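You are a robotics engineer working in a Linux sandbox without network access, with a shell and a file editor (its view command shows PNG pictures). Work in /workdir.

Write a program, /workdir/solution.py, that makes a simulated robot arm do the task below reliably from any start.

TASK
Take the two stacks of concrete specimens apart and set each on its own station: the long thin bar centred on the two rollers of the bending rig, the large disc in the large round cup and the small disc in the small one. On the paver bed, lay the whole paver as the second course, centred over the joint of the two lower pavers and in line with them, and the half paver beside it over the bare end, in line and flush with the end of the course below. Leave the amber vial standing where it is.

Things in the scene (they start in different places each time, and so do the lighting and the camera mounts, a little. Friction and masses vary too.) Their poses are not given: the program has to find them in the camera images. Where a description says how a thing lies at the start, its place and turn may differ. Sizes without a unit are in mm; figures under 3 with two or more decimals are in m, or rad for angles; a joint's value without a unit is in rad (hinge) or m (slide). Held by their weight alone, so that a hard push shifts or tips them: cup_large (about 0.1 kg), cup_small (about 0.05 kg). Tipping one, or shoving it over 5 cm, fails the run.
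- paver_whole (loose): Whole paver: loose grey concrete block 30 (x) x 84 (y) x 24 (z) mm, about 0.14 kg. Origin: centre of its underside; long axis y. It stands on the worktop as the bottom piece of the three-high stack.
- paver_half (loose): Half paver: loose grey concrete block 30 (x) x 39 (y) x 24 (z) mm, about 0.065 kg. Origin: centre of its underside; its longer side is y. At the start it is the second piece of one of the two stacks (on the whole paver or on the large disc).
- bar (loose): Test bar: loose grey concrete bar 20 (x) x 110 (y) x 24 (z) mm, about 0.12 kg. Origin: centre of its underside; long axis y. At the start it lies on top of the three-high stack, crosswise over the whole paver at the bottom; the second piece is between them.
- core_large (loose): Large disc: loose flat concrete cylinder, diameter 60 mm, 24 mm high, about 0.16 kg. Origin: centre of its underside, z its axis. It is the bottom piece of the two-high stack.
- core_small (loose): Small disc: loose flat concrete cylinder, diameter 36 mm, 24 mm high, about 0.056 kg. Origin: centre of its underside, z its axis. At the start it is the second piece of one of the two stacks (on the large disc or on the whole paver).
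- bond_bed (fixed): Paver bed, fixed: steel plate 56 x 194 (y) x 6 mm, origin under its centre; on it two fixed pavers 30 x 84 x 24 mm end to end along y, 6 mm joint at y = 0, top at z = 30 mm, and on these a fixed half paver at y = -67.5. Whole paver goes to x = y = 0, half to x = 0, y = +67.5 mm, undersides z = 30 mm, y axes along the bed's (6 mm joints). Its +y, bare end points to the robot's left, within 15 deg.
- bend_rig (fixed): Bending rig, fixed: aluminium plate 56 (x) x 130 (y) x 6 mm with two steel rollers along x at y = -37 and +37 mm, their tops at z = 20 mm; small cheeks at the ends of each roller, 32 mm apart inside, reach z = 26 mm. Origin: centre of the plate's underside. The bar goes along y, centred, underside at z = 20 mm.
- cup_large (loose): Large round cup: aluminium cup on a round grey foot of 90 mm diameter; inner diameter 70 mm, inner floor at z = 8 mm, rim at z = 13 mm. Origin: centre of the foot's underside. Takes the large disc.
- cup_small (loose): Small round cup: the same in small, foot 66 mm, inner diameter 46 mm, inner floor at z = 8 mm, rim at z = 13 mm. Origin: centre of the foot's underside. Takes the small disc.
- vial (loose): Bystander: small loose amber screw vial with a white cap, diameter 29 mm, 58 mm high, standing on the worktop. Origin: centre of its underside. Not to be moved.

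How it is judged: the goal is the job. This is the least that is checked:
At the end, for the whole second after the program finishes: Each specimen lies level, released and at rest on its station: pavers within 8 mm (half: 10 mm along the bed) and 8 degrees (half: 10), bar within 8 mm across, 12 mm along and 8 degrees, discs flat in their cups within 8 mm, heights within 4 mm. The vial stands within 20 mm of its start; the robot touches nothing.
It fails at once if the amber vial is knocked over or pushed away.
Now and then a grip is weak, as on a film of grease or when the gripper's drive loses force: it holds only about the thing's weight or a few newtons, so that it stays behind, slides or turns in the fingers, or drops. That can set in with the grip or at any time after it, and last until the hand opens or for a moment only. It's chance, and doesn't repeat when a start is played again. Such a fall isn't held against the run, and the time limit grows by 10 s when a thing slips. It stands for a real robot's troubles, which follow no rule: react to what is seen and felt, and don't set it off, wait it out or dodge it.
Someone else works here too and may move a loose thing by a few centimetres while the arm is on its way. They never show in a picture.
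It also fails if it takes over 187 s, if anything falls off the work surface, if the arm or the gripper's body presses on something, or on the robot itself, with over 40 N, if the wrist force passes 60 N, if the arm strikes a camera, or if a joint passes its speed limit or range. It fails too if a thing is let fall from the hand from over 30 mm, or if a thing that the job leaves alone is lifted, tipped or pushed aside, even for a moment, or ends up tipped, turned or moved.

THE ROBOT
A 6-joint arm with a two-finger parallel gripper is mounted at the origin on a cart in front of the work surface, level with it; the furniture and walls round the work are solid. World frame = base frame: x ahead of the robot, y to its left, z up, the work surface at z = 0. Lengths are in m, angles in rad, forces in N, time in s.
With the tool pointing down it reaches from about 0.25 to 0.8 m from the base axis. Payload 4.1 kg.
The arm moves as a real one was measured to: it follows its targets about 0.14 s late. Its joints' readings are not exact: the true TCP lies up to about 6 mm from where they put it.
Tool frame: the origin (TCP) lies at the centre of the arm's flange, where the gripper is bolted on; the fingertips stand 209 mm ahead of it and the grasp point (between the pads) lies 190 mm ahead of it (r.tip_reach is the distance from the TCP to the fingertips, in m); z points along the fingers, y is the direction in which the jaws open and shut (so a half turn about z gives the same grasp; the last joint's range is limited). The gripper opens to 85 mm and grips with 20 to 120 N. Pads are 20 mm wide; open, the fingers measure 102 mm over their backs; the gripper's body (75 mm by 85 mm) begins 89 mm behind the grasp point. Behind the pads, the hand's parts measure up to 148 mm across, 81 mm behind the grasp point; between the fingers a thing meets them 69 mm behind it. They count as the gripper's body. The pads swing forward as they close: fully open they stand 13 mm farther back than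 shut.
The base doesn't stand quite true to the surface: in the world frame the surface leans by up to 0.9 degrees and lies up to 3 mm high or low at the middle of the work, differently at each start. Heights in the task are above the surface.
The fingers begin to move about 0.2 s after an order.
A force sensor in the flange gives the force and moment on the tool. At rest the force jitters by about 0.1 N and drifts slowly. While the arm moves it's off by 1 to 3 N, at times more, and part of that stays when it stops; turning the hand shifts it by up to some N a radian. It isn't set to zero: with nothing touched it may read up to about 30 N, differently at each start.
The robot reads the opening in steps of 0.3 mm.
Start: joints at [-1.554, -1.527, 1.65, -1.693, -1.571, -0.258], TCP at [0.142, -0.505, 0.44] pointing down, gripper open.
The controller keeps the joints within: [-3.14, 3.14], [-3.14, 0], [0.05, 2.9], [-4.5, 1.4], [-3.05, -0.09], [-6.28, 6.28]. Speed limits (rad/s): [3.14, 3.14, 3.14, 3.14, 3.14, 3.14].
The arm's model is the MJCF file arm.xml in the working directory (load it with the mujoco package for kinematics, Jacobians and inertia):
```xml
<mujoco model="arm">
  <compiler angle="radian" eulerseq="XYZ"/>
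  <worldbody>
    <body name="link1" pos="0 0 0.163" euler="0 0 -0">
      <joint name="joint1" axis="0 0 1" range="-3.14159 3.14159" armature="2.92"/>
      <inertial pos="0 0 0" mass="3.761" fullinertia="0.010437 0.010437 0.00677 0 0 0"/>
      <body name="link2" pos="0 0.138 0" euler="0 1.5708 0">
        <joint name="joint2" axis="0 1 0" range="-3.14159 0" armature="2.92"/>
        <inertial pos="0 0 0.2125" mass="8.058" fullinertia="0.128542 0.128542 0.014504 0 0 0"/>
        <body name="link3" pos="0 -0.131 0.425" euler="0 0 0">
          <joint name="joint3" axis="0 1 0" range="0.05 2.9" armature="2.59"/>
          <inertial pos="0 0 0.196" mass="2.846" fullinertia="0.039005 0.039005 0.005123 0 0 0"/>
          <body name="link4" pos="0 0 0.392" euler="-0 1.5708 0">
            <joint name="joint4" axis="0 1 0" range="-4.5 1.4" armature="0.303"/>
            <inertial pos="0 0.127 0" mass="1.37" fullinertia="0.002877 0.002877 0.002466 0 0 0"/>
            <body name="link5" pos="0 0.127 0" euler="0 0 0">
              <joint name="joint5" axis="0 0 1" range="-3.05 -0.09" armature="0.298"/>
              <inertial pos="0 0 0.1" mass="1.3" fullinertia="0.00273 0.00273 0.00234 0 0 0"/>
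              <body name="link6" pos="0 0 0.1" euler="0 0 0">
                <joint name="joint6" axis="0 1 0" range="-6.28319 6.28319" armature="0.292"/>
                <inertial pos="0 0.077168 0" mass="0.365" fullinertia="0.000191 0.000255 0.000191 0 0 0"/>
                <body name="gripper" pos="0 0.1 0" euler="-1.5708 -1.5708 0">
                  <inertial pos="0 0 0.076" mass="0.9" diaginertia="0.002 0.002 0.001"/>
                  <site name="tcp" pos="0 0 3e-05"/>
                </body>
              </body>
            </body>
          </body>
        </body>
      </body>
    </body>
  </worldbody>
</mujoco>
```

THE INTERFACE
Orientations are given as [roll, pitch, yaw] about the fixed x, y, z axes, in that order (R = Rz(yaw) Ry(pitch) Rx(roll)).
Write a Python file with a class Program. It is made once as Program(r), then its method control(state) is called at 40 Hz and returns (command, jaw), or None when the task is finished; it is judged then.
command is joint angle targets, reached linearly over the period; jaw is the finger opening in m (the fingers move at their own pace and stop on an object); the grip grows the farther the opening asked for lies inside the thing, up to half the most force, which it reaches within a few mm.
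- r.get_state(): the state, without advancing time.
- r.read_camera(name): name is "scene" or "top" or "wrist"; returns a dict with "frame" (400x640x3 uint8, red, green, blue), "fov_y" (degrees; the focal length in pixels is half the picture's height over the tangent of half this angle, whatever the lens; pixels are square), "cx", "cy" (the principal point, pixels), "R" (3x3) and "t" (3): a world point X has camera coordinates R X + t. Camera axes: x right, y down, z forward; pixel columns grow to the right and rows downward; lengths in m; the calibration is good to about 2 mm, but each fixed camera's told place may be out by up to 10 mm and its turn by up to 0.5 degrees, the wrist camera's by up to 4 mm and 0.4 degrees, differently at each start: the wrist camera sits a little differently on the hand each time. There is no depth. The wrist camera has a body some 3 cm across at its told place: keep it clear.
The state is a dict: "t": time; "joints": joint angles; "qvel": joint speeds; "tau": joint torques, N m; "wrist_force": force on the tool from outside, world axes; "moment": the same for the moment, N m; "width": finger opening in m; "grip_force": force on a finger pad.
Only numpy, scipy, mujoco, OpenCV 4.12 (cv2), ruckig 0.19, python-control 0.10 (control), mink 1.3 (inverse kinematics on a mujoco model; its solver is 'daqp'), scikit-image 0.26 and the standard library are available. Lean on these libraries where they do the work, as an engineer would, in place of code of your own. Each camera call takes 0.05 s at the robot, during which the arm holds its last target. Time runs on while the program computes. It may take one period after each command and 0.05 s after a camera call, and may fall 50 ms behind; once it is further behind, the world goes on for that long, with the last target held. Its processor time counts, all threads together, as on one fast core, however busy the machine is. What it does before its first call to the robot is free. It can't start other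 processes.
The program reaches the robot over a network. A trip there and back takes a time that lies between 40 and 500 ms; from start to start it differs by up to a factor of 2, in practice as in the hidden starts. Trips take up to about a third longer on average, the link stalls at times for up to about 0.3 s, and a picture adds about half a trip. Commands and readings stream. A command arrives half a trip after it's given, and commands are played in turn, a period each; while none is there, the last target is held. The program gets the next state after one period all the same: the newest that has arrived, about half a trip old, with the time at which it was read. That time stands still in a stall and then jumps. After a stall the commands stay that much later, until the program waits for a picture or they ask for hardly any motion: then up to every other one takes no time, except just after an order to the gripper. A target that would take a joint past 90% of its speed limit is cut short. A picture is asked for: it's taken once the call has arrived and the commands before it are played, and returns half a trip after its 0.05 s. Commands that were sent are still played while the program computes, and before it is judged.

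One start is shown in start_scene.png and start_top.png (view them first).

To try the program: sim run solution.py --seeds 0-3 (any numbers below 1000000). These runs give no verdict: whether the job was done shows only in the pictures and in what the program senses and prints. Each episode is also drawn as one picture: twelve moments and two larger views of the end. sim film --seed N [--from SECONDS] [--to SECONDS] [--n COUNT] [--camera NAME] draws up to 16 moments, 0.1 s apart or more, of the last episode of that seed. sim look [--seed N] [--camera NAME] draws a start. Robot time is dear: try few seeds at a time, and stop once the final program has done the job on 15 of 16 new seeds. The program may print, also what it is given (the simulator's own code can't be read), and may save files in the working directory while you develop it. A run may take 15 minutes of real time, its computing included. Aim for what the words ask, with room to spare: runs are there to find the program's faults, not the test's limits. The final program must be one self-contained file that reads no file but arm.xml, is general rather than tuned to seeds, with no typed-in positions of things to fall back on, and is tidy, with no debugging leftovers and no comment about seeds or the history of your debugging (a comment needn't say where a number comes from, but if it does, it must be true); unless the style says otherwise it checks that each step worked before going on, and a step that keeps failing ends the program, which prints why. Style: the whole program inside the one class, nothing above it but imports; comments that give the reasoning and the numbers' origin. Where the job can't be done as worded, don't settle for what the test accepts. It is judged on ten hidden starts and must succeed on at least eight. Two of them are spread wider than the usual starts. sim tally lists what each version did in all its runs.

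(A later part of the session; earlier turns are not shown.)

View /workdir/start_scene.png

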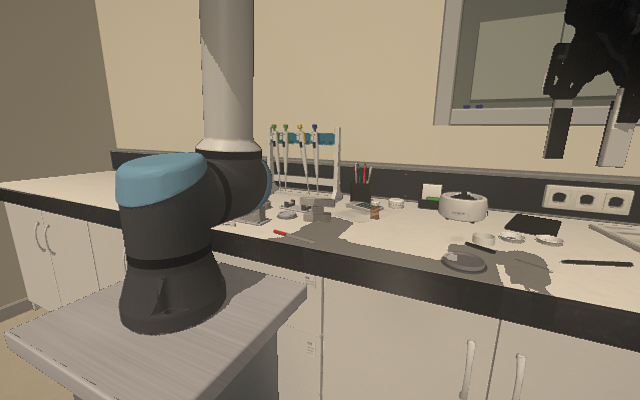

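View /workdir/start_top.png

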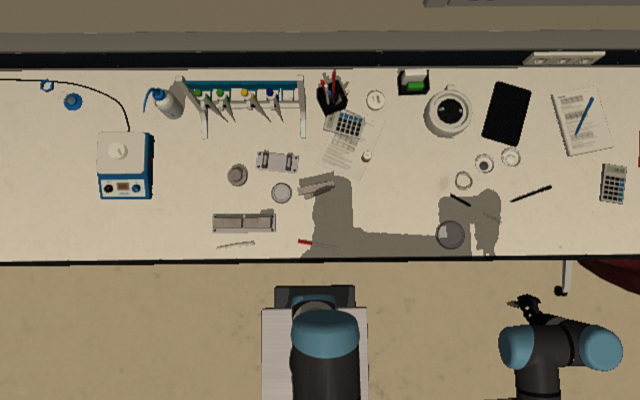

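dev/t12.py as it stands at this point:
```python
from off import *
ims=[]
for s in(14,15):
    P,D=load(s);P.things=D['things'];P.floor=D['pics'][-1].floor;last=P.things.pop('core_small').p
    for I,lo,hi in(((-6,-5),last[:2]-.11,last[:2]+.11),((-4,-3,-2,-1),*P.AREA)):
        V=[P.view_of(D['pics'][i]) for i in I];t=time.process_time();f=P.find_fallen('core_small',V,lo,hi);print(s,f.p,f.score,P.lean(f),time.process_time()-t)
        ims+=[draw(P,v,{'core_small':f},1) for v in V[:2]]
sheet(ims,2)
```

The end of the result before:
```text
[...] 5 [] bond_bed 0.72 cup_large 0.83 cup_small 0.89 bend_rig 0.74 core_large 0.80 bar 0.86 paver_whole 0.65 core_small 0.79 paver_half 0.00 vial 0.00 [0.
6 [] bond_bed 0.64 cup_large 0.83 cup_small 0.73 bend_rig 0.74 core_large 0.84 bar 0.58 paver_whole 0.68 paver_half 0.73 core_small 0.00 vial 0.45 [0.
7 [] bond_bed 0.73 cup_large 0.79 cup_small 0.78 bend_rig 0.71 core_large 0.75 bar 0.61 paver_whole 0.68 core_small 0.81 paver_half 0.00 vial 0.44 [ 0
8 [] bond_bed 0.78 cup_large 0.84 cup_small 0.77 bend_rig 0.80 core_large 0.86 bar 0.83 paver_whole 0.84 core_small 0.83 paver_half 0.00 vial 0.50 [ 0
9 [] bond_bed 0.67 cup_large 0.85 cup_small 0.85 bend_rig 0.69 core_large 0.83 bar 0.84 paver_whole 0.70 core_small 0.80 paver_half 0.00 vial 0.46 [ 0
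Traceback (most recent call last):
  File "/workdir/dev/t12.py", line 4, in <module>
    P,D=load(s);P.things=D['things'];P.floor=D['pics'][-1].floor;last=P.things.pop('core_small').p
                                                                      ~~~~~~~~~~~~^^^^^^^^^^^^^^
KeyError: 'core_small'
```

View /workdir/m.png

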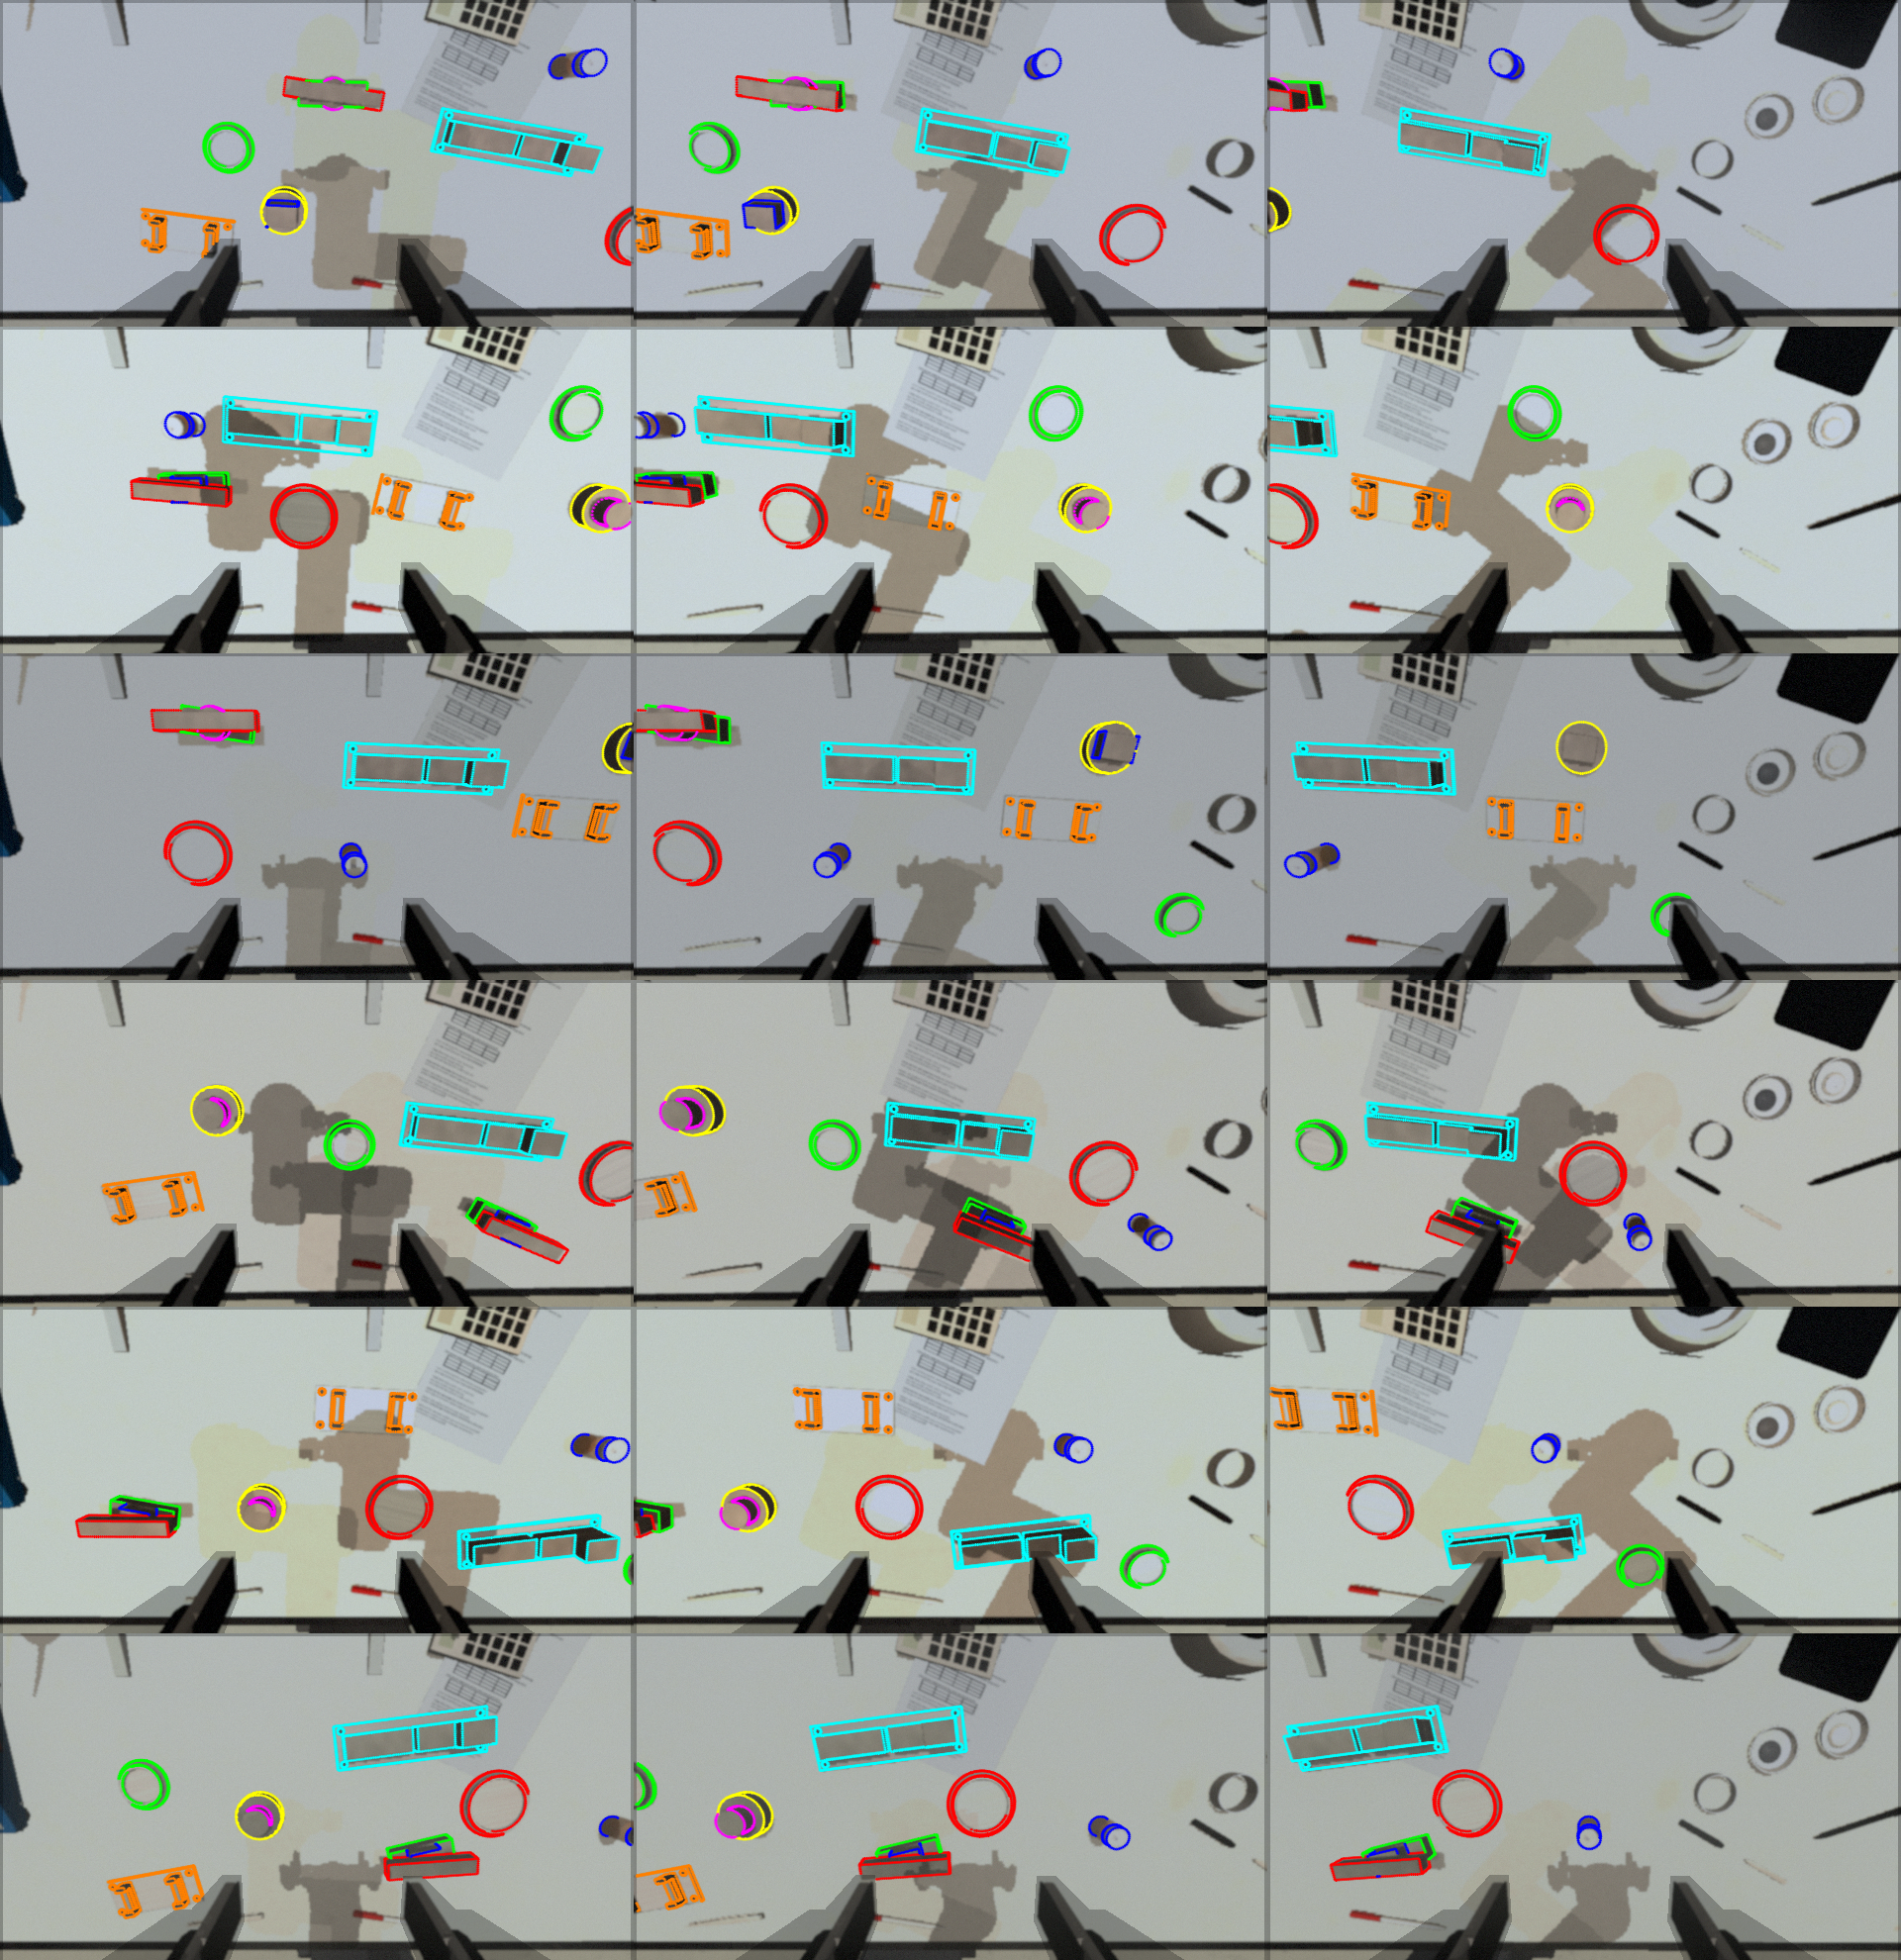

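```bash
cd /workdir; sed -i "s/last=P.things.pop('core_small').p/last=D['pics'][-5].things['core_small'].p/" dev/t12.py; python dev/t12.py
```

View /workdir/m.png

```text
14 [0.5345 0.018  0.0223] 0.7091387157587739 1.570796326792215 0.1617836629999998
14 [0.3744 0.4389 0.0515] 0.6211236893843659 0.0 0.25835452000000014
15 [ 0.6329 -0.0466  0.0193] 0.7301920200163898 1.5707963267744638 0.153948698
15 [ 0.6303 -0.0465  0.0189] 0.7611177462770843 1.570796326806835 0.26999687399999983
```

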